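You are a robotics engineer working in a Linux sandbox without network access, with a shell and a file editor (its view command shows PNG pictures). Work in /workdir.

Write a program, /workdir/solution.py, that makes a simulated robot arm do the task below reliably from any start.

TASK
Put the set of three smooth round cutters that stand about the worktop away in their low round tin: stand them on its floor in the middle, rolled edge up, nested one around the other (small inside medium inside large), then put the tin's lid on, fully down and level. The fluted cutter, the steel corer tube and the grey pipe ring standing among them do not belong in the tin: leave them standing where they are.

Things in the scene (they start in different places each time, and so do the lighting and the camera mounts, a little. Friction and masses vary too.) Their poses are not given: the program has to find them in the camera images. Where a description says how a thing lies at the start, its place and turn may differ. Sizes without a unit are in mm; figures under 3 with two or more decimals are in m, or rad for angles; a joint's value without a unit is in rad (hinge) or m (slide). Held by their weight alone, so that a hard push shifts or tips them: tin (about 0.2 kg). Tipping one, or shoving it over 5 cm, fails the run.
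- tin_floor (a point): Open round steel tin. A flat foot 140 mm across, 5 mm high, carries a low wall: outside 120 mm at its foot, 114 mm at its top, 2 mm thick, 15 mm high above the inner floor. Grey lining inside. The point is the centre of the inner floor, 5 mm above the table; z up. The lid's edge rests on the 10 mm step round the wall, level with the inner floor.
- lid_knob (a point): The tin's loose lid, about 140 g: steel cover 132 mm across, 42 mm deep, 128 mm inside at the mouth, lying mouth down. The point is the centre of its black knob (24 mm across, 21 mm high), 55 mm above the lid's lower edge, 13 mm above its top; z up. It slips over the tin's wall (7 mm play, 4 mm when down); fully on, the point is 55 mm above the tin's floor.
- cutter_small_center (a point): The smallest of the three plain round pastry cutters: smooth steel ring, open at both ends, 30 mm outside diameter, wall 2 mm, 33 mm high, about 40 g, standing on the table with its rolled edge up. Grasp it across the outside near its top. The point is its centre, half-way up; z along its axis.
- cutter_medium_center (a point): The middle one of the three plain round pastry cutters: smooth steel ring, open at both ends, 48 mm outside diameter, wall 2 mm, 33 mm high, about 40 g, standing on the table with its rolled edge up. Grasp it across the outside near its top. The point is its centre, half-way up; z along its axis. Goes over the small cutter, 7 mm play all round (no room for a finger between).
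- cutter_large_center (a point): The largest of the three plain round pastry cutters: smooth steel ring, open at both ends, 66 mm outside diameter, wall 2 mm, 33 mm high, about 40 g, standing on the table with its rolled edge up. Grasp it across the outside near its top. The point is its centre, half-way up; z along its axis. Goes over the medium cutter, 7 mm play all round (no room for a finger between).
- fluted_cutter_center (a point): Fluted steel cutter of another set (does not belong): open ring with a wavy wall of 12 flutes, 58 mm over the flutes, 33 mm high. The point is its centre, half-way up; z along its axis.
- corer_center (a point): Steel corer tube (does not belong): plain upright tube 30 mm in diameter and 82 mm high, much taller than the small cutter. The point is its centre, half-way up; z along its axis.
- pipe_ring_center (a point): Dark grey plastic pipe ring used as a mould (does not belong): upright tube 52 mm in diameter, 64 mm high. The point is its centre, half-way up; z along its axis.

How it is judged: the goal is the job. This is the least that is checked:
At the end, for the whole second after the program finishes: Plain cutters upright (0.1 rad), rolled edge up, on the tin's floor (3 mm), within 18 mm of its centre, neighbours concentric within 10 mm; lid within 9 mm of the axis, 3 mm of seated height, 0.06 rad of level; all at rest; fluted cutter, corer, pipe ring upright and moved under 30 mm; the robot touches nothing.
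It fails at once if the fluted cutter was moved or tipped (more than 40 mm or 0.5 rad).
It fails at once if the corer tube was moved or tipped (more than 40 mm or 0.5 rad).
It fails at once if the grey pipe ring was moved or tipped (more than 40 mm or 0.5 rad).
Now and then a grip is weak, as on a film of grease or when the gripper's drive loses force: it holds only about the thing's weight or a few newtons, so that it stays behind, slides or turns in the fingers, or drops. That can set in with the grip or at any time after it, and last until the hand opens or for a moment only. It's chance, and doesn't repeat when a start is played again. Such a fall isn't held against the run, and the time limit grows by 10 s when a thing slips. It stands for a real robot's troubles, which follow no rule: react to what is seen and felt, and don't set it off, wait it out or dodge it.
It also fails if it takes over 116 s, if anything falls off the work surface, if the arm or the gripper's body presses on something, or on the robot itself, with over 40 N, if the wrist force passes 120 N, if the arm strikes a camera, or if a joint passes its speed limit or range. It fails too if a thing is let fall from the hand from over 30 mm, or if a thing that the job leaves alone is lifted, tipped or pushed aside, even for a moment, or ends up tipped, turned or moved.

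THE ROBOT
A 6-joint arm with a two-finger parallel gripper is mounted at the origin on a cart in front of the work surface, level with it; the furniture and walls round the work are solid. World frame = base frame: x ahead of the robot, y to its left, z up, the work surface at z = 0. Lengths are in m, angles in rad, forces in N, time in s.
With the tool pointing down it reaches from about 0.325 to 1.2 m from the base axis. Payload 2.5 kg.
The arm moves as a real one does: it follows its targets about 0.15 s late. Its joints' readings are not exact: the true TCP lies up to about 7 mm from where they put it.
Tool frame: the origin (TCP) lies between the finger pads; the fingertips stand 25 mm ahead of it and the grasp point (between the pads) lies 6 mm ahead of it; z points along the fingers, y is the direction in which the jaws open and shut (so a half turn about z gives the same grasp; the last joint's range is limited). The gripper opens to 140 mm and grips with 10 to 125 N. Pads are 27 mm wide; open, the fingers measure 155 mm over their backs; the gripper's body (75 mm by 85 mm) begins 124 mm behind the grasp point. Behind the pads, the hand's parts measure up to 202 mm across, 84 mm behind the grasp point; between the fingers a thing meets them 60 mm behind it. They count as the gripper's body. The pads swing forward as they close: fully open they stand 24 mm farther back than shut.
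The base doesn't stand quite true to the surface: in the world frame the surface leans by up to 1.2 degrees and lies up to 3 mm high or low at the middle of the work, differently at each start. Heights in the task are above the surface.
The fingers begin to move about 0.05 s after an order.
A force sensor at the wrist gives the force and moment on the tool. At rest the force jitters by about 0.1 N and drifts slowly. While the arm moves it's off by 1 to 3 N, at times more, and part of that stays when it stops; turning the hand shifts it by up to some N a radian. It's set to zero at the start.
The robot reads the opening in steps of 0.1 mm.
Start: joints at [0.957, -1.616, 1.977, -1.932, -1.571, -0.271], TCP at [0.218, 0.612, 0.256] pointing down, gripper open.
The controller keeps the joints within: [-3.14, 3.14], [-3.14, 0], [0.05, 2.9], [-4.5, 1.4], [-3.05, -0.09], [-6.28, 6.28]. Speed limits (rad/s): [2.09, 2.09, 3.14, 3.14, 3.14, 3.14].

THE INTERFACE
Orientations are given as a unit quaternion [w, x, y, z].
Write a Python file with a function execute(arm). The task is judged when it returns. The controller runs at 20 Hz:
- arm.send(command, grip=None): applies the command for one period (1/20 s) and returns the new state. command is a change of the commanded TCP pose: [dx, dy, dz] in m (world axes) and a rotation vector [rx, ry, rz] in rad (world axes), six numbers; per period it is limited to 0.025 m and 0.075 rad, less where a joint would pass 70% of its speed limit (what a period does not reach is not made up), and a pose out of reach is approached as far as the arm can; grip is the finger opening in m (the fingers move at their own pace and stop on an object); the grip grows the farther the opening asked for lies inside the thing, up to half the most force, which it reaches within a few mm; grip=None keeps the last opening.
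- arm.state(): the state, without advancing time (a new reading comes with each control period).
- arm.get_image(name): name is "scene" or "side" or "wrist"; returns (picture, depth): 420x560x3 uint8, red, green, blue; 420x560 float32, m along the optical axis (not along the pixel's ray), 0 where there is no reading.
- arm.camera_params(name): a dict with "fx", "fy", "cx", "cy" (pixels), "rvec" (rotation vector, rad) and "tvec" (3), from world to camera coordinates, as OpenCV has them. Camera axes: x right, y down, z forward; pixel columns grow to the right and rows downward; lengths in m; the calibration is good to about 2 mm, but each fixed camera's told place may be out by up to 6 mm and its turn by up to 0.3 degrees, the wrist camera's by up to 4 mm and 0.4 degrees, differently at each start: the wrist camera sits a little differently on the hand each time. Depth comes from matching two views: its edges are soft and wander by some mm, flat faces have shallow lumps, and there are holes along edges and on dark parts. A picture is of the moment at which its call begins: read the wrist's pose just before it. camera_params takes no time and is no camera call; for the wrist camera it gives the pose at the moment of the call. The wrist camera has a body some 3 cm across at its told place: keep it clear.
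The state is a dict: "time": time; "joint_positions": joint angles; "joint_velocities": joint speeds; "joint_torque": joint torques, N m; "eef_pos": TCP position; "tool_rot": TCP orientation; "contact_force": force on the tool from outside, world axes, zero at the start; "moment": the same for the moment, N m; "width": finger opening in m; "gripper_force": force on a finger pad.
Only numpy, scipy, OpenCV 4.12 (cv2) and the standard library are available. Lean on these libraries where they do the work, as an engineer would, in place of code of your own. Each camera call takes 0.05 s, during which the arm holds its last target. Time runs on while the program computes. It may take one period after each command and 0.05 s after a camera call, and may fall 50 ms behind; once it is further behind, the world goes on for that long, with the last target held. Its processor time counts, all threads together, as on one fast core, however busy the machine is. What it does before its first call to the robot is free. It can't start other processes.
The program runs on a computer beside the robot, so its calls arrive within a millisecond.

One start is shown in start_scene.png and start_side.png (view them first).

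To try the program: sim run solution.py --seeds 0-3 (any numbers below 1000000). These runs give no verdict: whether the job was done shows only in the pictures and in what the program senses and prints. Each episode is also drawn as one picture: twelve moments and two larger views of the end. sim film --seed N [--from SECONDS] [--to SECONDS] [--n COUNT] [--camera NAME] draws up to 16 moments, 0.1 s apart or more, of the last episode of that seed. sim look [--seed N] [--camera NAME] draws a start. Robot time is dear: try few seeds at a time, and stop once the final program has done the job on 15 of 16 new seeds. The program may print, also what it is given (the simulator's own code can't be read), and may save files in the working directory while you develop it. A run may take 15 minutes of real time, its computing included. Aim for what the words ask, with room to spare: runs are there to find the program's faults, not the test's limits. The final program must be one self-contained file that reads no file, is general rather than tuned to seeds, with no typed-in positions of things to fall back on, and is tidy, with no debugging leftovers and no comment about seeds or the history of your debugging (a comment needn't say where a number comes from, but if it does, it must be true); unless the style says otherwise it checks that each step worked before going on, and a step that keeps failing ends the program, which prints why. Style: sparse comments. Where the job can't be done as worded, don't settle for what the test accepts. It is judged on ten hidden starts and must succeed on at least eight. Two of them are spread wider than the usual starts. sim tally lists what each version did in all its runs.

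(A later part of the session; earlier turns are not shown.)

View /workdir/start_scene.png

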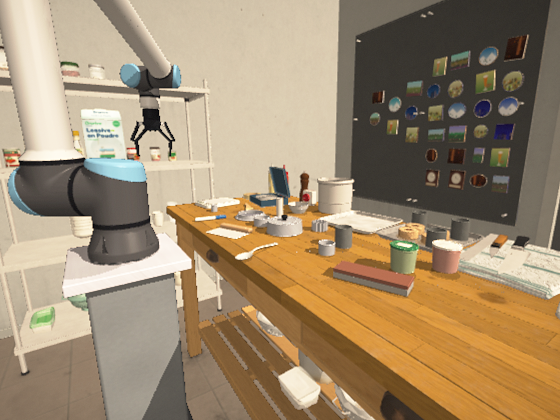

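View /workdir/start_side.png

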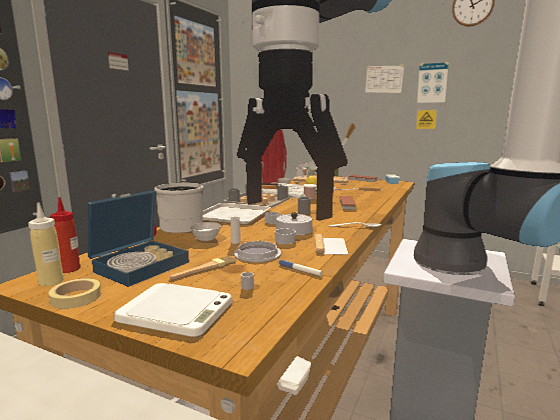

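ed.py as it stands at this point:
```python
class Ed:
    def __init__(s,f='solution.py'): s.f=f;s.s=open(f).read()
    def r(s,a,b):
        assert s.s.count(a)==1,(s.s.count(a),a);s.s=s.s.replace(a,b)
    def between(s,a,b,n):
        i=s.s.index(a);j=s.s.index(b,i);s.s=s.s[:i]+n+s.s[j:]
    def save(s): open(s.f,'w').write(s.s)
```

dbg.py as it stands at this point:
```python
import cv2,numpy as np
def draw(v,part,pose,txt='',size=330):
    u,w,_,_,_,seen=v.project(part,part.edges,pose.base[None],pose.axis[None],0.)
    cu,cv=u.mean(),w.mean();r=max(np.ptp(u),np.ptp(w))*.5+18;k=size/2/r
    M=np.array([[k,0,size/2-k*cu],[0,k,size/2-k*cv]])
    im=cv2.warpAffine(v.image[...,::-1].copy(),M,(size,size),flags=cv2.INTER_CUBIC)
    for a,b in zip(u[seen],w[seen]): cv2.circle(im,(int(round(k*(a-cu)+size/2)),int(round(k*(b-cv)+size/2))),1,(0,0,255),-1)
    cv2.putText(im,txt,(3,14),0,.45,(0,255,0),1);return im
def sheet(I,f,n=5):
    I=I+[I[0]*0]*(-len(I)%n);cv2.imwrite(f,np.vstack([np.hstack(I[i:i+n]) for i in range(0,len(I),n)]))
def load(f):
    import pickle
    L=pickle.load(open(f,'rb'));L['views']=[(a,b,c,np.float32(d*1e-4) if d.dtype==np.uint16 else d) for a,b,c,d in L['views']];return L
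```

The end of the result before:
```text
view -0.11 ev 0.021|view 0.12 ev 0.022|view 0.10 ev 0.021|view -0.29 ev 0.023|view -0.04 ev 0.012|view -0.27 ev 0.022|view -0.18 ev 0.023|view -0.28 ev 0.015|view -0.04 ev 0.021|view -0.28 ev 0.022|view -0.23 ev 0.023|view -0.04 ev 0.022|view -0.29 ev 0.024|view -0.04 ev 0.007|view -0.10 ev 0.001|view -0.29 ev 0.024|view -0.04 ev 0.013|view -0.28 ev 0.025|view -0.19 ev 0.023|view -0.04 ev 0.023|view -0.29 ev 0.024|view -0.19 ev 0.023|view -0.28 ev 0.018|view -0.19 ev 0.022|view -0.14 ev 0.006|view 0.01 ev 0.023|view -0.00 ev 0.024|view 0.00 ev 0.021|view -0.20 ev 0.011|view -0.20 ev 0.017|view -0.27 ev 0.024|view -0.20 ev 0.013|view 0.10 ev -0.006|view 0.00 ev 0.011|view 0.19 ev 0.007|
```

```bash
cd /workdir; rm -f d/r*.pkl d/p*.pkl; cat solution.py hook.py > dev.py; sim run dev.py --seeds 10-15 > o.txt; grep -Ev "find .* h[05].0 tilt0.00 s0.[5-9]|lower True|held .*tilt0.0[0-3] s0.[5-9].* F6" o.txt | cut -c1-170; grep -o "offtin.*" o.txt | sort -k2 -n | tail -2; sim tally | tail -2; awk 'length>120' solution.py; sed -n '/^class Job/,$p' solution.py
```

```text
seed 10: ran (62.89 s, 0.74 s of it while the program computed)
  peaks (forces smoothed over 0.04 s; joint_speed as a share of its limit): {'wrist_N': 19.34, 'joint_speed': 0.49}
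  printed:
    tin [ 477.8 -166.7] 0.74; lid [490.6 129.2] 0.87; small [ 419.5 -299.8] 0.66; mediu [389.3 331.8] 0.69; large [ 579.2 -334.6] 0.75
     48.3 held lid [489.9 128.2] h39.5 tilt0.00 s0.81 d[0. 0. 0.] F30 w20.5
    lid: the grip weakened
    Done: the cutters are nested in the tin and the lid is on.
    d/r727773.pkl
seed 11: ran (68.85 s, 1.25 s of it while the program computed)
  peaks (forces smoothed over 0.04 s; joint_speed as a share of its limit): {'wrist_N': 16.5, 'joint_speed': 0.49}
  printed:
    tin [ 479.7 -213.1] 0.75; lid [443.9 331.4] 0.82; small [509.1 183. ] 0.74; mediu [525.7  30.2] 0.69; large [348.4 425.8] 0.74
     21.9 held small [ 482.6 -213.3] h35.9 tilt0.04 s0.63 d[-0.3 -0.6 -0.5] F61 w26.5
    large cutter: the grip weakened
    Done: the cutters are nested in the tin and the lid is on.
    d/r488358.pkl
seed 12: ran (54.6 s, 0.45 s of it while the program computed)
  peaks (forces smoothed over 0.04 s; joint_speed as a share of its limit): {'wrist_N': 16.32, 'joint_speed': 0.49}
  printed:
    tin [ 607.8 -183.5] 0.77; lid [407.4 199.6] 0.82; small [481.5 119.1] 0.78; mediu [685.3  18.4] 0.72; large [ 569.9 -422.8] 0.79
    Done: the cutters are nested in the tin and the lid is on.
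    d/r585422.pkl
seed 13: ran (63.15 s, 1.9 s of it while the program computed)
  peaks (forces smoothed over 0.04 s; joint_speed as a share of its limit): {'wrist_N': 17.9, 'joint_speed': 0.49}
  printed:
    tin [ 480.4 -115.1] 0.76; lid [423.4 178. ] 0.85; small [ 604.9 -230.5] 0.63; mediu [598.3 212.4] 0.65; large [429.6 378. ] 0.78
     27.4 held mediu [598.1 214.3] h16.9 tilt0.01 s0.71 d[ 0.2 -0.1  1.1] F24 w45.6
    medium cutter: the grip weakened
    Done: the cutters are nested in the tin and the lid is on.
    d/r657206.pkl
seed 14: ran (57.77 s, 0.77 s of it while the program computed)
  peaks (forces smoothed over 0.04 s; joint_speed as a share of its limit): {'wrist_N': 17.15, 'joint_speed': 0.49}
  printed:
    tin [467.4 225.5] 0.74; lid [ 581.1 -107.3] 0.79; small [ 534.5 -375.2] 0.79; mediu [ 428.8 -389.6] 0.78; large [586.5  91.1] 0.78
    Done: the cutters are nested in the tin and the lid is on.
    d/r712401.pkl
seed 15: ran (60.86 s, 1.01 s of it while the program computed)
  peaks (forces smoothed over 0.04 s; joint_speed as a share of its limit): {'wrist_N': 18.57, 'joint_speed': 0.49}
  printed:
    tin [444.2 152.3] 0.74; lid [ 482.7 -118.1] 0.88; small [657.1  39.6] 0.77; mediu [ 539.6 -291.9] 0.77; large [585.8   6.3] 0.78
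    small cutter: it slipped out of the fingers
    Done: the cutters are nested in the tin and the lid is on.
    d/r713297.pkl
seed 10 drawn, picture: /workdir/pics/film_26_10.png
seed 11 drawn, picture: /workdir/pics/film_26_11.png
seed 12 drawn, picture: /workdir/pics/film_26_12.png
seed 13 drawn, picture: /workdir/pics/film_26_13.png
seed 14 drawn, picture: /workdir/pics/film_26_14.png
seed 15 drawn, picture: /workdir/pics/film_26_15.png
6 run
offtin 1.8
offtin 1.8
version 11, dev.py: 6 runs, on seeds 10-15; peak wrist force 19 N, highest fall 0 mm, largest shift of a thing to be left alone 0 mm
The program as it stands hasn't run.
class Job:
    def __init__(self, arm):
        self.robot = Robot(arm)
        self.rng = np.random.default_rng(0)
        self.top = None
        self.held = None  # pose of the gripped part in the tool frame
        self.jaw_middle = 0.0  # where the camera sees the middle between the pads, along the tool's y

    def run(self):
        self.survey()
        self.inspect_tin()
        tries, reason = Counter(), "it does not stay where it is put"
        while step := self.next_step():
            part, into_tin = step
            tries[part] += 1
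            if tries[part] > MAX_TRIES:
                raise Failure(f"the {part.name} failed {MAX_TRIES} times: {reason}")
            was_at_tin = self.at_tin(part)
            try:
                self.transfer(part, into_tin)
            except Setback as setback:
                reason = str(setback)
                print(f"{part.name}: {reason}")
                self.abandon(part)
            self.let_go(part)
            if not self.at_tin(part):
                self.locate(part)
            if was_at_tin or self.at_tin(part):
                self.inspect_tin()

    def survey(self):
        """Maps the worktop from above, farther out as well if a part is missing."""
        def pictures(places):
            for x, y in places:
                self.robot.move([x, y, 0.3], pointing_down(Z, 0), speed=0.42, tolerance=2 * MM)
                yield self.robot.look()

        row = (0.48, 0.16, -0.16, -0.48)
        views = list(pictures([(0.4, y) for y in row] + [(0.66, -y) for y in row]))
        try:
            self.top = Worktop(views)
        except Failure:
            views += pictures([(0.8, y) for y in row] + [(0.5, y) for y in (-0.68, -0.32, 0, 0.32, 0.62)])
            self.top = Worktop(views)

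    def offset(self, part, other):
        return norm((self.top.poses[part].base - self.top.poses[other].base)[:2])

    def at_tin(self, part):
        return self.offset(part, TIN) < TIN.radius + part.radius

    def on_floor(self, part):
        pose, tin = self.top.poses[part], self.top.poses[TIN]
        level = (pose.base - tin.base) @ tin.axis
        return abs(level - TIN_FLOOR) < 2.5 * MM and angle(pose.axis, tin.axis) < 0.05

    def next_step(self):
        """The part to move next and whether it goes into the tin or aside; None once the job is done."""
        if self.at_tin(LID):
            return None if self.on_floor(LID) and self.offset(LID, TIN) < 7 * MM else (LID, False)
        for k, part in enumerate(CUTTERS):
            in_the_way = [other for other in CUTTERS[k + 1:] if self.at_tin(other)]
            nested = k == 0 or self.offset(part, CUTTERS[k - 1]) < 8.5 * MM
            central = self.offset(part, TIN) < (13 if k or in_the_way else 7) * MM
            if not (nested and central and self.on_floor(part)):
                return (in_the_way[-1], False) if in_the_way else (part, True)
        return LID, True

    def seat(self, part):
        """Where the part's base belongs: mid-tin, as far as the cutter inside it allows."""
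        tin = self.top.poses[TIN]
        middle = tin.base + TIN_FLOOR * tin.axis
        if part not in CUTTERS[1:]:
            return middle
        inner = self.top.poses[CUTTERS[CUTTERS.index(part) - 1]].base
        return inner + (middle - inner) * min(0.5, 2.5 * MM / (norm(middle - inner) + 1e-9))

    def look_from_above(self, xy, rot):
        self.robot.opening = 0.11
        self.robot.move(self.top.travel_path(self.robot.pos, xy), rot)
        return self.robot.look()

    def find(self, view, part):
        """Updates the part's pose from a view, wherever and however it lies; False if it is not seen."""
        def standing(near, reach):
            fits = [view.fit_upright(part, near, reach, level) for level in (0, TIN_FLOOR)]
            pose, score = max(fits, key=lambda fit: fit[1] * view.confirms(part, fit[0]))
            return pose if score > FAINT and view.confirms(part, pose) else None

        last = self.top.poses[part]
        pose = standing(last.base, 15 * MM)
        if pose is None:
            free, score = self.fit_fallen(view, part)
            against_tin = norm(free.base - self.top.poses[TIN].base) < TIN.radius
            if score < CONVINCING - 0.08 * against_tin:
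                return False
            pose = standing(free.base, 6 * MM) or free
        self.top.poses[part] = pose
        return True

    def fit_fallen(self, view, part):
        last, middles = self.top.poses[part], self.top.strays(view, part)
        guesses = trial_poses(part, middles, (0, 0.3) if part is LID else (0, 0.4, 0.8), range(0, 360, 60))
        leaning = view.fit_any(part, [last] + guesses, self.rng,
                               lambda pose: angle(pose.axis, Z) < 1.15 and self.top.plausible(part, pose))
        if part is LID or leaning[1] > CERTAIN:
            return leaning
        guesses = trial_poses(part, [m - 0.4 * part.radius * Z for m in middles], [np.pi / 2], range(0, 180, 30))
        pose, score = view.fit_any(part.on_side(), [last] + guesses, self.rng,
                                   lambda pose: abs(pose.axis[2]) < 0.55 and self.top.plausible(part, pose))
        if pose.axis @ last.axis < 0:
            pose = part.reversed(pose)
        return max(leaning, (pose, score), key=lambda fit: fit[1])

    def find_rolled_end(self, part):
        """Points a toppled cutter's axis at its rolled edge, from pictures taken straight above it."""
        evidence = 0.0
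        for yaw in (0, 1.2, -1.2):
            pose, rot = self.top.poses[part], pointing_down(self.top.up, yaw)
            xy = (pose.base + part.height / 2 * pose.axis - rot.apply(self.robot.camera_offset()))[:2]
            view = self.look_from_above(xy * max(1, MIN_REACH / norm(xy)), rot)
            if self.find(view, part):
                evidence += view.rolled_end(part, self.top.poses[part])
            if abs(evidence) > 0.015:
                break
        if abs(evidence) < 0.004:
            raise Failure(f"the {part.name} has toppled and its rolled edge cannot be made out")
        if evidence < 0:
            self.top.poses[part] = part.reversed(self.top.poses[part])

    def search(self, part):
        """Looks round the part's last known place until it is seen."""
        centre = self.top.poses[part].base[:2]
        for shift in ((-0.07, 0), (0.03, 0.07), (0.03, -0.07), (-0.12, 0.2), (-0.12, -0.2), (0.15, 0)):
            xy = centre + shift
            xy *= max(1, MIN_REACH / norm(xy))
            if self.find(self.look_from_above(xy, pointing_down(self.top.up, 0)), part):
                return
        raise Failure(f"the {part.name} is lost from sight")

    def locate(self, part, yaw=None):
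        if yaw is None:
            yaw = heading(self.robot.rot)
        view = self.look_from_above(self.top.poses[part].base, pointing_down(self.top.up, yaw))
        if not self.find(view, part):
            self.search(part)

    def inspect_tin(self):
        """Measures the tin and its contents with the hand turned as for placing, so camera errors cancel."""
        view = self.look_from_above(self.top.poses[TIN].base, pointing_down(self.top.up, 0))
        if self.at_tin(LID) and not self.find(view, LID):
            self.search(LID)
        if self.at_tin(LID):
            return
        pose, score = view.fit_upright(TIN, self.top.poses[TIN].base, 30 * MM)
        if score < 0.45:
            raise Failure("the tin is lost from sight")
        self.top.poses[TIN] = pose
        missing = [part for part in CUTTERS if self.at_tin(part) and not self.find(view, part)]
        # A larger cutter that lies askew may hide the others; it is taken out first.
        for part in reversed(missing):
            larger = CUTTERS[CUTTERS.index(part) + 1:]
            if not any(self.at_tin(other) and not self.on_floor(other) for other in larger):
                self.search(part)

    def held_pose(self):
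        pos, rot = self.robot.measured()
        return Pose(pos + rot.apply(self.held.base), rot.apply(self.held.axis))

    def set_held(self, pose):
        pos, rot = self.robot.measured()
        self.held = Pose(rot.inv().apply(pose.base - pos), rot.inv().apply(pose.axis))

    def measure_held(self, part):
        """Finds the part in the fingers; returns how far it is from where it was thought to be, and the view."""
        view, expected = self.robot.look(), self.held_pose()
        pose, score = view.fit_free(part, expected, 2 * MM, 0.04, self.rng)
        unchanged = view.score(part, expected.base[None], expected.axis[None])[0]
        if unchanged > max(score - 0.02, FAINT):
            pose = expected
        elif score < CERTAIN:
            jaw = self.robot.rot.apply([0, 1, 0])
            guesses = []
            for slide, turn in ((0, 0), (8, 0), (16, 0), (-8, 0), (8, 0.4), (8, -0.4)):
                axis = Rotation.from_rotvec(turn * jaw).apply(expected.axis)
                guesses.append(Pose(expected.base + part.height * (expected.axis - axis) - slide * MM * Z, axis))
            pose, score = max((pose, score), view.fit_any(part, guesses, self.rng), key=lambda fit: fit[1])
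        if self.robot.empty():
            raise Setback("it slipped out of the fingers")
        if score < FAINT:
            raise Setback("it cannot be made out between the fingers")
        self.set_held(pose)
        return pose.base - expected.base, view

    def move_held(self, path, rot=None, speed=0.22, stop=None, **options):
        outcome = self.robot.follow(path, rot, speed, self.held.base, stop=stop or self.robot.empty, **options)
        if self.robot.empty():
            raise Setback("it slipped out of the fingers")
        return outcome

    def grasp(self, part):
        if angle(self.top.poses[part].axis, Z) > 1.15:
            self.find_rolled_end(part)
        for _ in range(3):
            before = self.top.poses[part]
            rot, offset, opening = self.top.plan_grasp(part)
            self.locate(part, heading(rot))
            pose = self.top.poses[part]
            if norm(pose.base - before.base) < 10 * MM and angle(pose.axis, before.axis) < 0.12:
                break
        else:
            raise Setback("it does not keep still")
        goal = pose.base + offset - rot.apply([0, self.jaw_middle, tip_length(part.grip_width)])
        self.robot.opening = opening
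        if angle(-rot.apply(Z), self.top.up) > 0.05:
            self.robot.move(goal - rot.apply(Z) * (self.robot.pos[2] - goal[2]), rot, speed=0.2)
        self.robot.set_opening(opening)
        self.robot.move(goal - 26 * MM * rot.apply(Z), rot, speed=0.2, tolerance=3 * MM)
        self.robot.move(goal, speed=0.05, max_force=5)
        self.robot.set_opening(part.grip_width - 12 * MM)
        if self.robot.weak():
            raise Setback("the grip is too weak to lift it")
        self.set_held(pose)

    def transfer(self, part, into_tin):
        self.grasp(part)
        start = self.held_pose()
        tilt = angle(start.axis, self.top.up)
        into_tin = into_tin and tilt < 0.1 and (self.on_floor(part) or not self.at_tin(part))
        if into_tin:
            goal, rot = self.seat(part), pointing_down(self.top.up, 0)
        else:
            rot = self.robot.rot
            righted = Rotation.align_vectors(self.top.up, start.axis)[0] * rot
            goal = self.top.free_spot(part, start.base, 0.03 + 0.015 * tilt, (rot, righted))
        path = self.top.carry_path(part, start.base, goal)
        path[:, 2] += (part.radius + 15 * MM) * np.sin(tilt)
        path[0, 2] = max(path[0, 2], start.base[2] + HEADROOM)
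        if self.move_held(path[0], speed=0.12, max_force=20, tolerance=2 * MM) == "contact":
            raise Setback("it caught on something while being lifted")
        if self.measure_held(part)[0][2] < -5 * MM:
            raise Setback("it slid in the fingers while being lifted")
        self.jaw_middle = np.clip((self.held.base + part.height * self.held.axis)[1], -6 * MM, 6 * MM)

        def weak_and_short_of_goal():
            return self.robot.empty() or self.robot.weak() and norm((self.robot.pos - goal)[:2]) > 0.06 + part.radius

        outcome = self.move_held(path, rot, stop=weak_and_short_of_goal, tolerance=1.5 * MM)
        if outcome != "done":
            raise Setback("it touched something on the way" if outcome == "contact" else "the grip weakened")
        if not self.lower(part, goal, TIN_FLOOR if into_tin else 0.0):
            raise Setback("it did not go all the way down")

    def lower(self, part, goal, level):
        """Lines the held part up over a place and lowers it until it touches; True if it got right down."""
        up = self.top.up
        for _ in range(3):
            _, view = self.measure_held(part)
            pose, goal = self.held_pose(), view.on_table(goal, level)
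            above = goal + up * ((pose.base - goal) @ up)
            askew = angle(pose.axis, up) > 0.06
            rot = Rotation.align_vectors(up, pose.axis)[0] * self.robot.rot if askew else None
            self.move_held(above, rot, speed=0.05, tolerance=1 * MM)
            if not askew and norm(above - pose.base) < 4 * MM:
                break
        outcome = self.move_held(goal + 4 * MM * up, speed=0.04, max_force=4, tolerance=3 * MM)
        if outcome == "done":
            outcome = self.move_held(goal - 4 * MM * up, speed=0.012, max_force=3.5)
        if (self.held_pose().base - goal) @ up > 3 * MM:
            self.measure_held(part)
        return (self.held_pose().base - goal) @ up < 3 * MM

    def abandon(self, part):
        """Sets a part that is still in the fingers down on the nearest bare place."""
        if self.held is None or self.robot.empty():
            return
        try:
            start = self.held_pose().base
            goal = self.top.free_spot(part, start, 15 * MM)
            if norm((goal - start)[:2]) < 10 * MM:
                goal = self.top.point(start, 0.0)
            else:
                path = self.top.carry_path(part, start, goal)
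                self.move_held(path[0], speed=0.12, max_force=20, tolerance=3 * MM)
                self.move_held(path)
            self.move_held(goal - 6 * MM * Z, speed=0.025, max_force=3.5)
        except Setback as setback:
            print(f"{part.name}: {setback}")

    def let_go(self, part):
        if self.held is not None:
            self.top.poses[part] = self.held_pose()
            self.held = None
        self.robot.set_opening(max(self.robot.opening, part.grip_width + 12 * MM))
        clear = self.robot.pos - 0.03 * self.robot.rot.apply(Z)
        above = self.top.point(clear, np.maximum(self.top.height(clear), HOVER))
        self.robot.follow([clear, above], speed=0.2, max_force=30, tolerance=5 * MM)


def execute(arm):
    try:
        Job(arm).run()
        print("Done: the cutters are nested in the tin and the lid is on.")
    except (Failure, Setback) as problem:
        print(f"Stopped: {problem}.")
```

```bash
cd /workdir; python3 - <<'E'
from ed import *
e=Ed()
e.r("    def grasp(self, part):",'''    def descend(self, goal, speed):
        """Lowers the held part; a touch well short of the goal counts only if it is felt again at the same height."""
        for _ in range(4):
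            before = self.robot.pos[2]
            outcome = self.move_held(goal, speed=speed, max_force=4, tolerance=3 * MM)
            if self.held_pose().base[2] < goal[2] + 12 * MM or before - self.robot.pos[2] < 2 * MM:
                break
            speed = 0.02
        return outcome

    def grasp(self, part):''')
e.r('''        outcome = self.move_held(goal + 4 * MM * up, speed=0.04, max_force=4, tolerance=3 * MM)
        if outcome == "done":
            outcome = self.move_held(''','''        if self.descend(goal + 4 * MM * up, 0.04) == "done":
            self.move_held(''')
e.r("self.move_held(goal - 6 * MM * Z, speed=0.025, max_force=3.5)","self.descend(goal - 6 * MM * Z, 0.025)\n            self.robot.halt(np.zeros(3))")
e.r("FAINT = 0.44         # least score of a model fit to a part where it is expected, steel against the tin","FAINT = 0.44         # least score of a model fit to a part that is where it is expected")
e.save()
E
python3 -m pyflakes solution.py 2>/dev/null; awk 'length>120' solution.py; sim run solution.py --seeds 100-107 | grep -v "drawn\|printed:"
```

```text
seed 100: ran (58.39 s, 1.09 s of it while the program computed)
  peaks (forces smoothed over 0.04 s; joint_speed as a share of its limit): {'wrist_N': 17.42, 'joint_speed': 0.49}
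    Done: the cutters are nested in the tin and the lid is on.
seed 101: ran (70.03 s, 0.57 s of it while the program computed)
  peaks (forces smoothed over 0.04 s; joint_speed as a share of its limit): {'wrist_N': 44.13, 'joint_speed': 0.49}
    small cutter: the grip weakened
    medium cutter: the grip weakened
    Done: the cutters are nested in the tin and the lid is on.
seed 102: ran (57.01 s, 0.91 s of it while the program computed)
  peaks (forces smoothed over 0.04 s; joint_speed as a share of its limit): {'wrist_N': 17.52, 'joint_speed': 0.49}
    small cutter: it slipped out of the fingers
    Done: the cutters are nested in the tin and the lid is on.
seed 103: ran (55.32 s, 1.07 s of it while the program computed)
  peaks (forces smoothed over 0.04 s; joint_speed as a share of its limit): {'wrist_N': 16.76, 'joint_speed': 0.49}
    Done: the cutters are nested in the tin and the lid is on.
seed 104: ran (65.05 s, 1.35 s of it while the program computed)
  peaks (forces smoothed over 0.04 s; joint_speed as a share of its limit): {'wrist_N': 17.02, 'joint_speed': 0.49}
    small cutter: the grip weakened
    Done: the cutters are nested in the tin and the lid is on.
seed 105: ran (57.78 s, 1.03 s of it while the program computed)
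  peaks (forces smoothed over 0.04 s; joint_speed as a share of its limit): {'wrist_N': 13.44, 'joint_speed': 0.49}
    Done: the cutters are nested in the tin and the lid is on.
seed 106: ran (59.27 s, 0.87 s of it while the program computed)
  peaks (forces smoothed over 0.04 s; joint_speed as a share of its limit): {'wrist_N': 15.78, 'joint_speed': 0.49}
    Done: the cutters are nested in the tin and the lid is on.
seed 107: ran (57.27 s, 1.12 s of it while the program computed)
  peaks (forces smoothed over 0.04 s; joint_speed as a share of its limit): {'wrist_N': 18.5, 'joint_speed': 0.49}
    Done: the cutters are nested in the tin and the lid is on.
8 run
```

```bash
cd /workdir; sim film --seed 101 --from 17 --to 41 --n 16 --camera wrist | tee o.txt; cp $(awk '{print $2}' o.txt) v.png; sim tally | tail -3
```

View /workdir/v.png

```text
picture: /workdir/pics/part_1_101.png
version 10, devl.py: 2 runs, on seeds 3-4; peak wrist force 18 N, highest fall 0 mm, largest shift of a thing to be left alone 0 mm
version 11, dev.py: 6 runs, on seeds 10-15; peak wrist force 19 N, highest fall 0 mm, largest shift of a thing to be left alone 0 mm
version 12, solution.py as it stands: 8 runs, on seeds 100-107; peak wrist force 44 N, highest fall 18 mm, largest shift of a thing to be left alone 0 mm
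```

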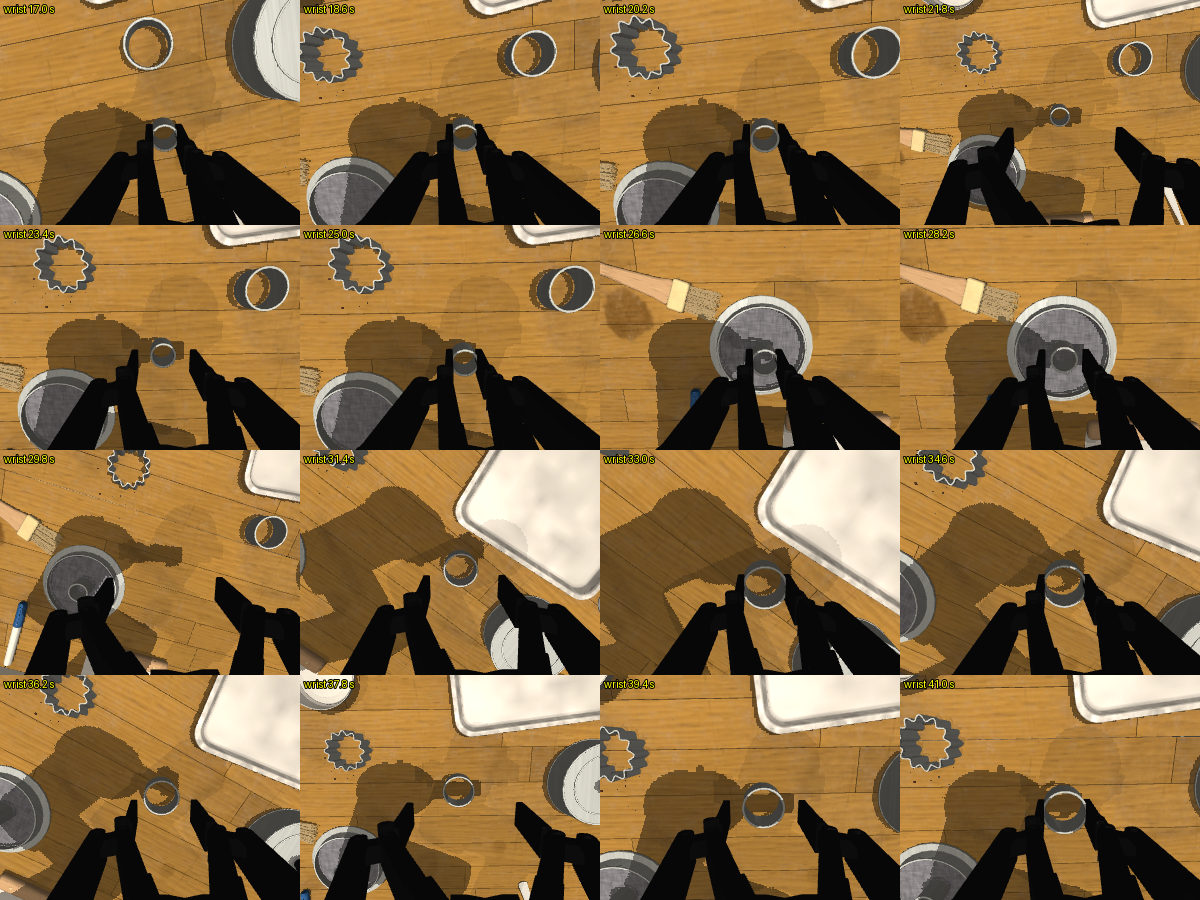

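```bash
cd /workdir; a=$(sim film --seed 101 --from 33.8 --to 36.05 --n 16 --camera wrist | awk '{print $2}'); b=$(sim film --seed 102 --from 17.2 --to 21.7 --n 16 --camera wrist| awk '{print $2}'); python3 -c "
import cv2,numpy as np;cv2.imwrite('v.png',np.vstack([cv2.imread('$a'),cv2.imread('$b')]))"
```

View /workdir/v.png

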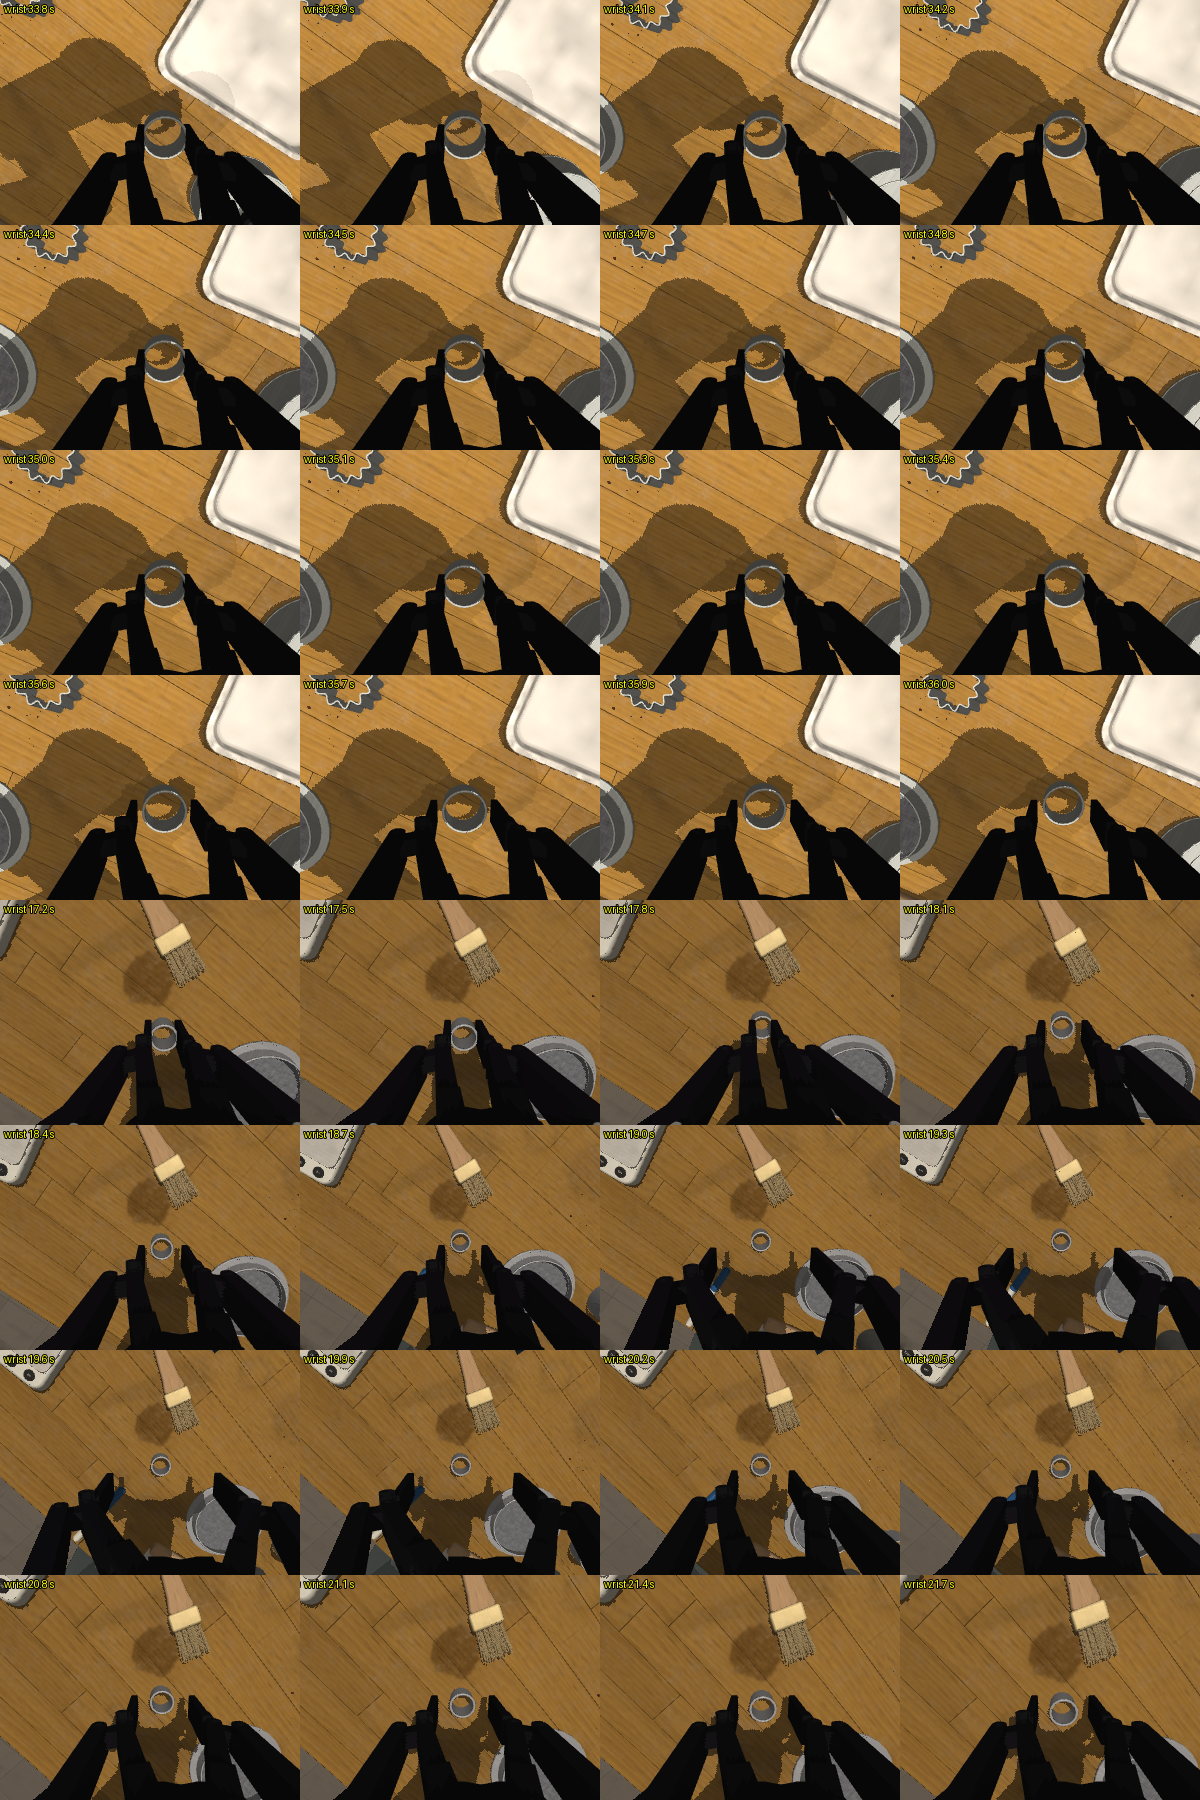

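```bash
cd /workdir; cp $(sim film --seed 104 --from 17.6 --to 22.1 --n 16 --camera wrist | awk '{print $2}') v.png; sim run solution.py --seeds 108-115 | grep -v "drawn\|printed:"; sim tally | tail -1
```

View /workdir/v.png

```text
seed 108: ran (58.06 s, 1.06 s of it while the program computed)
  peaks (forces smoothed over 0.04 s; joint_speed as a share of its limit): {'wrist_N': 16.63, 'joint_speed': 0.49}
    large cutter: it slipped out of the fingers
    Done: the cutters are nested in the tin and the lid is on.
seed 109: ran (70.32 s, 0.92 s of it while the program computed)
  peaks (forces smoothed over 0.04 s; joint_speed as a share of its limit): {'wrist_N': 15.97, 'joint_speed': 0.49}
    medium cutter: it slipped out of the fingers
    medium cutter: the grip weakened
    Done: the cutters are nested in the tin and the lid is on.
seed 110: ran (58.82 s, 0.42 s of it while the program computed)
  peaks (forces smoothed over 0.04 s; joint_speed as a share of its limit): {'wrist_N': 16.42, 'joint_speed': 0.49}
    Done: the cutters are nested in the tin and the lid is on.
seed 111: ran (58.62 s, 1.37 s of it while the program computed)
  peaks (forces smoothed over 0.04 s; joint_speed as a share of its limit): {'wrist_N': 20.68, 'joint_speed': 0.49}
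    Done: the cutters are nested in the tin and the lid is on.
seed 112: ran (65.53 s, 1.03 s of it while the program computed)
  peaks (forces smoothed over 0.04 s; joint_speed as a share of its limit): {'wrist_N': 18.26, 'joint_speed': 0.5}
    lid: it slipped out of the fingers
    lid: it slipped out of the fingers
    Done: the cutters are nested in the tin and the lid is on.
seed 113: ran (56.66 s, 1.06 s of it while the program computed)
  peaks (forces smoothed over 0.04 s; joint_speed as a share of its limit): {'wrist_N': 15.63, 'joint_speed': 0.49}
    Done: the cutters are nested in the tin and the lid is on.
seed 114: ran (70.62 s, 0.77 s of it while the program computed)
  peaks (forces smoothed over 0.04 s; joint_speed as a share of its limit): {'wrist_N': 51.76, 'joint_speed': 0.49}
    medium cutter: the grip weakened
    medium cutter: it slid in the fingers while being lifted
    Done: the cutters are nested in the tin and the lid is on.
seed 115: ran (57.26 s, 0.86 s of it while the program computed)
  peaks (forces smoothed over 0.04 s; joint_speed as a share of its limit): {'wrist_N': 14.72, 'joint_speed': 0.49}
    Done: the cutters are nested in the tin and the lid is on.
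8 run
version 12, solution.py as it stands: 16 runs, on seeds 100-115; peak wrist force 52 N, highest fall 18 mm, largest shift of a thing to be left alone 0 mm
```

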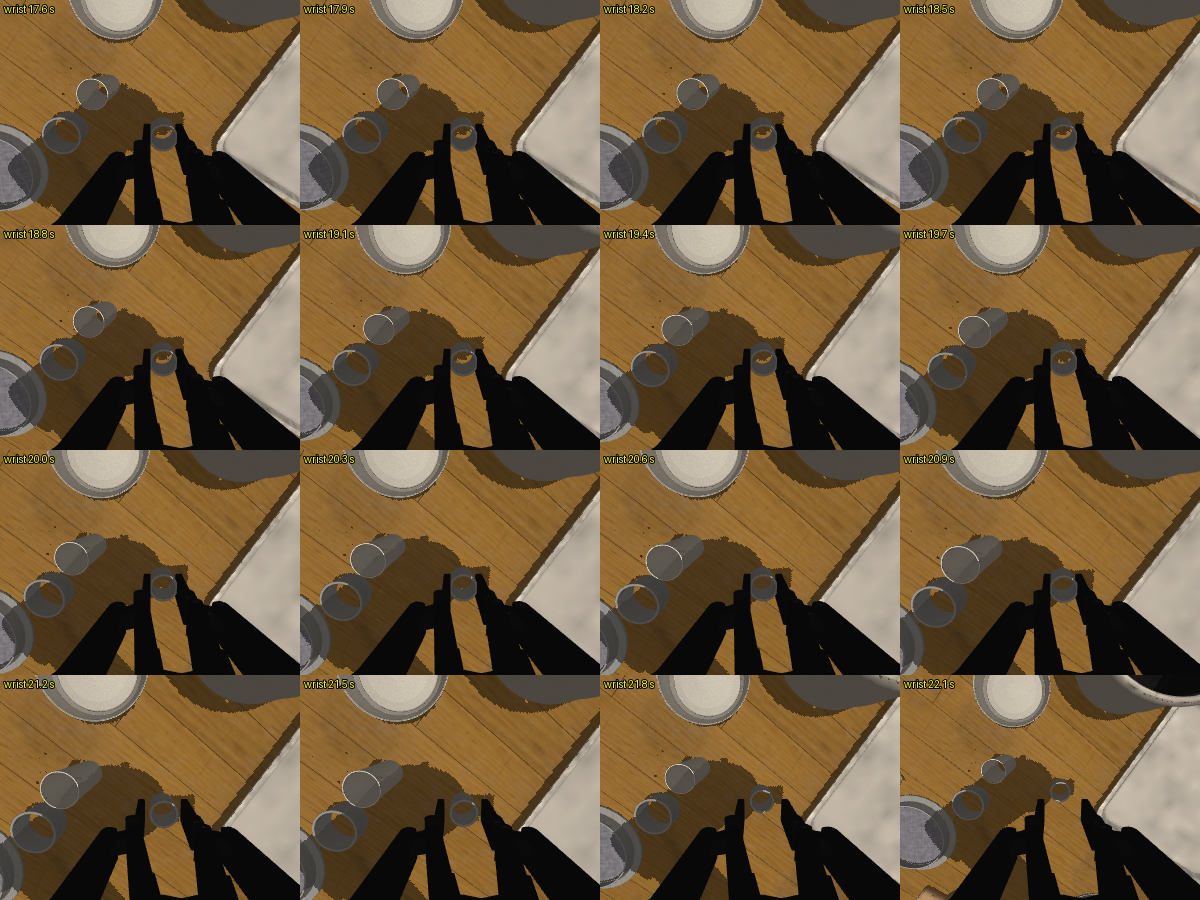

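```bash
cd /workdir; python3 - <<'E'
import cv2,glob,numpy as np
from dbg import sheet
I=[]
for s in range(100,116):
    im=cv2.imread(sorted(glob.glob('pics/film_*_%d.png'%s))[-1])[675:,:600];im=cv2.resize(im,(400,300),interpolation=cv2.INTER_AREA);cv2.putText(im,str(s),(340,20),0,.7,(0,255,0),2);I.append(im)
sheet(I,'v.png',4)
E
grep -n "#\|open(\|seed\|^import\|^from" solution.py
```

View /workdir/v.png

```text
2:from collections import Counter, namedtuple
3:from copy import copy
5:import cv2
6:import numpy as np
7:from scipy import ndimage, sparse
8:from scipy.sparse.csgraph import dijkstra
9:from scipy.spatial.transform import Rotation
17:HOVER = 0.135        # TCP height for close pictures and for travel with an empty hand
18:HEADROOM = 16 * MM   # between a carried part and whatever it passes over
20:HAND_LENGTH = 0.35   # roughly, from the fingertips back to the wrist
21:FAINT = 0.44         # least score of a model fit to a part that is where it is expected
22:CONVINCING = 0.6     # least score of one found anywhere else
23:CERTAIN = 0.72       # score at which no better fit is looked for
24:TOPPLED = 0.9        # tilt from which a cutter counts as lying on its side
32:Pose = namedtuple("Pose", "base axis")  # centre of a part's underside, and its unit axis
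34:# Which share of a model's circle the camera can see; END and FLANK make up a tube's silhouette.
482:        # The controller drops whatever a period cannot reach, so go on from where the arm really is.
611:                # A cutter on its side is taken aslant, so that the hand leans the other way once it stands.
654:        self.held = None  # pose of the gripped part in the tool frame
655:        self.jaw_middle = 0.0  # where the camera sees the middle between the pads, along the tool's y
808:        # A larger cutter that lies askew may hide the others; it is taken out first.
```

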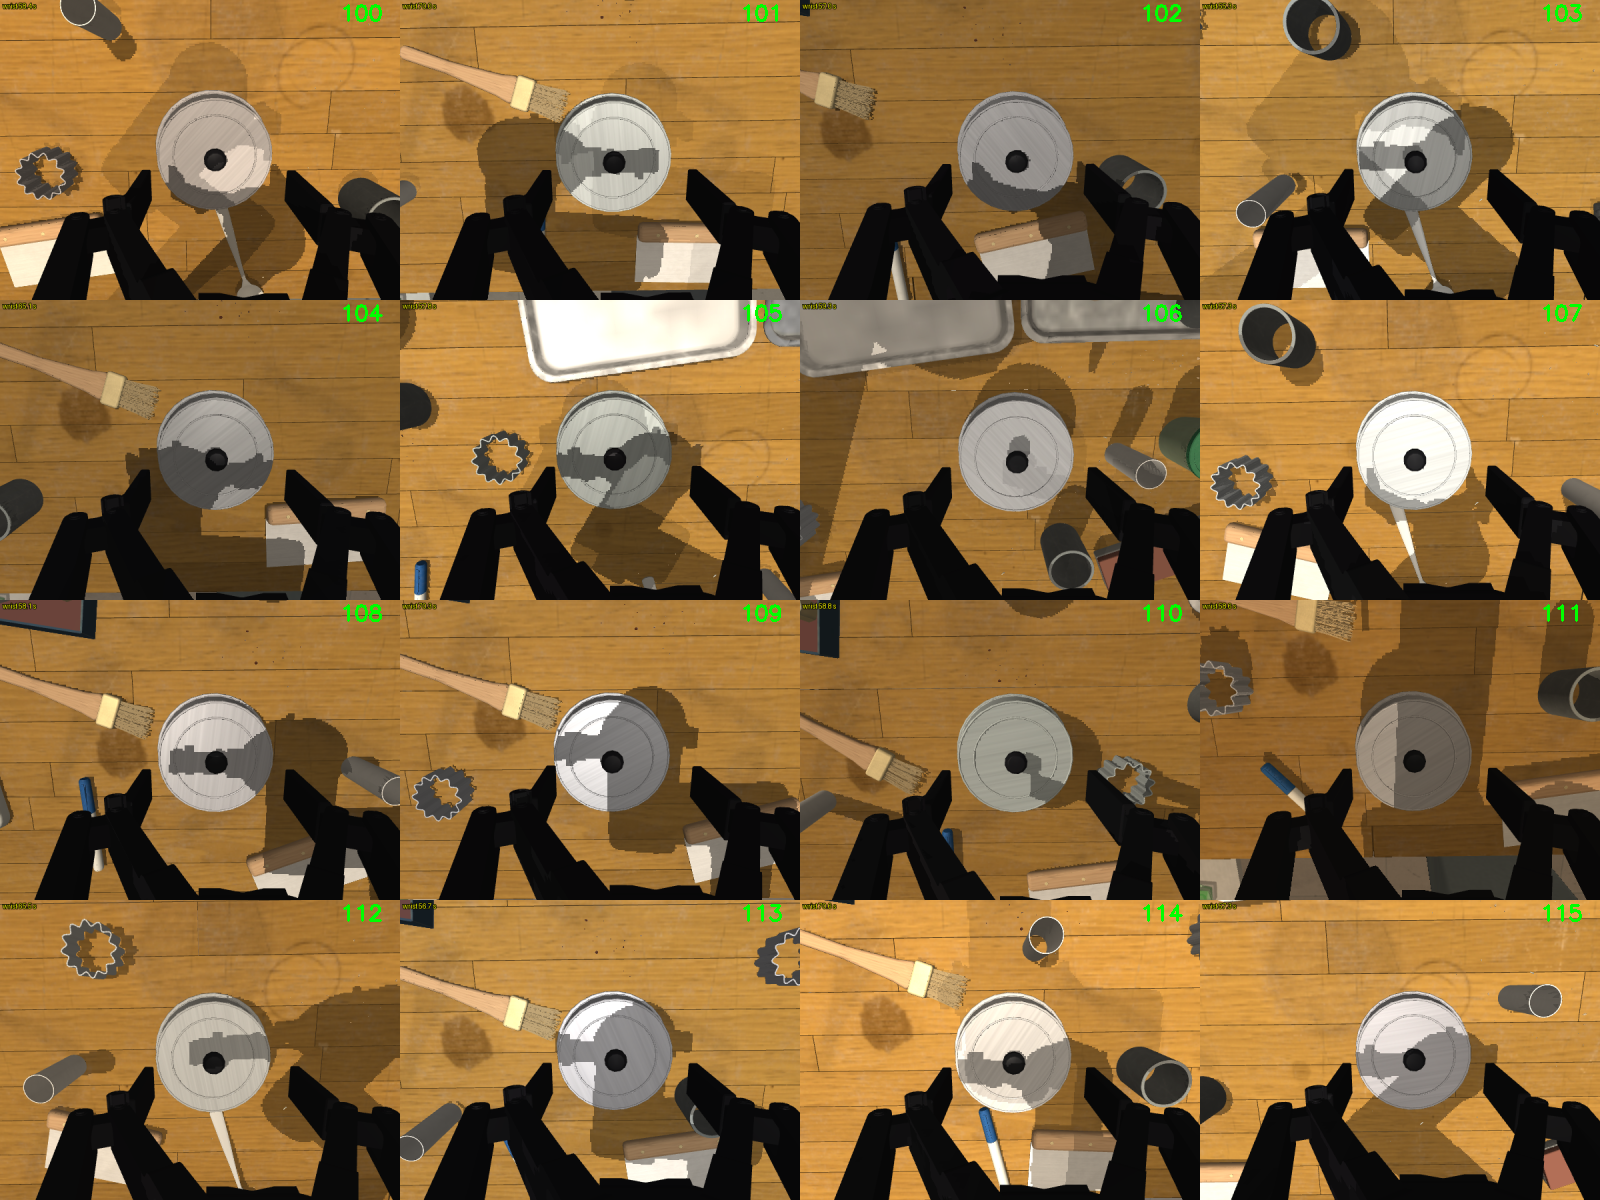

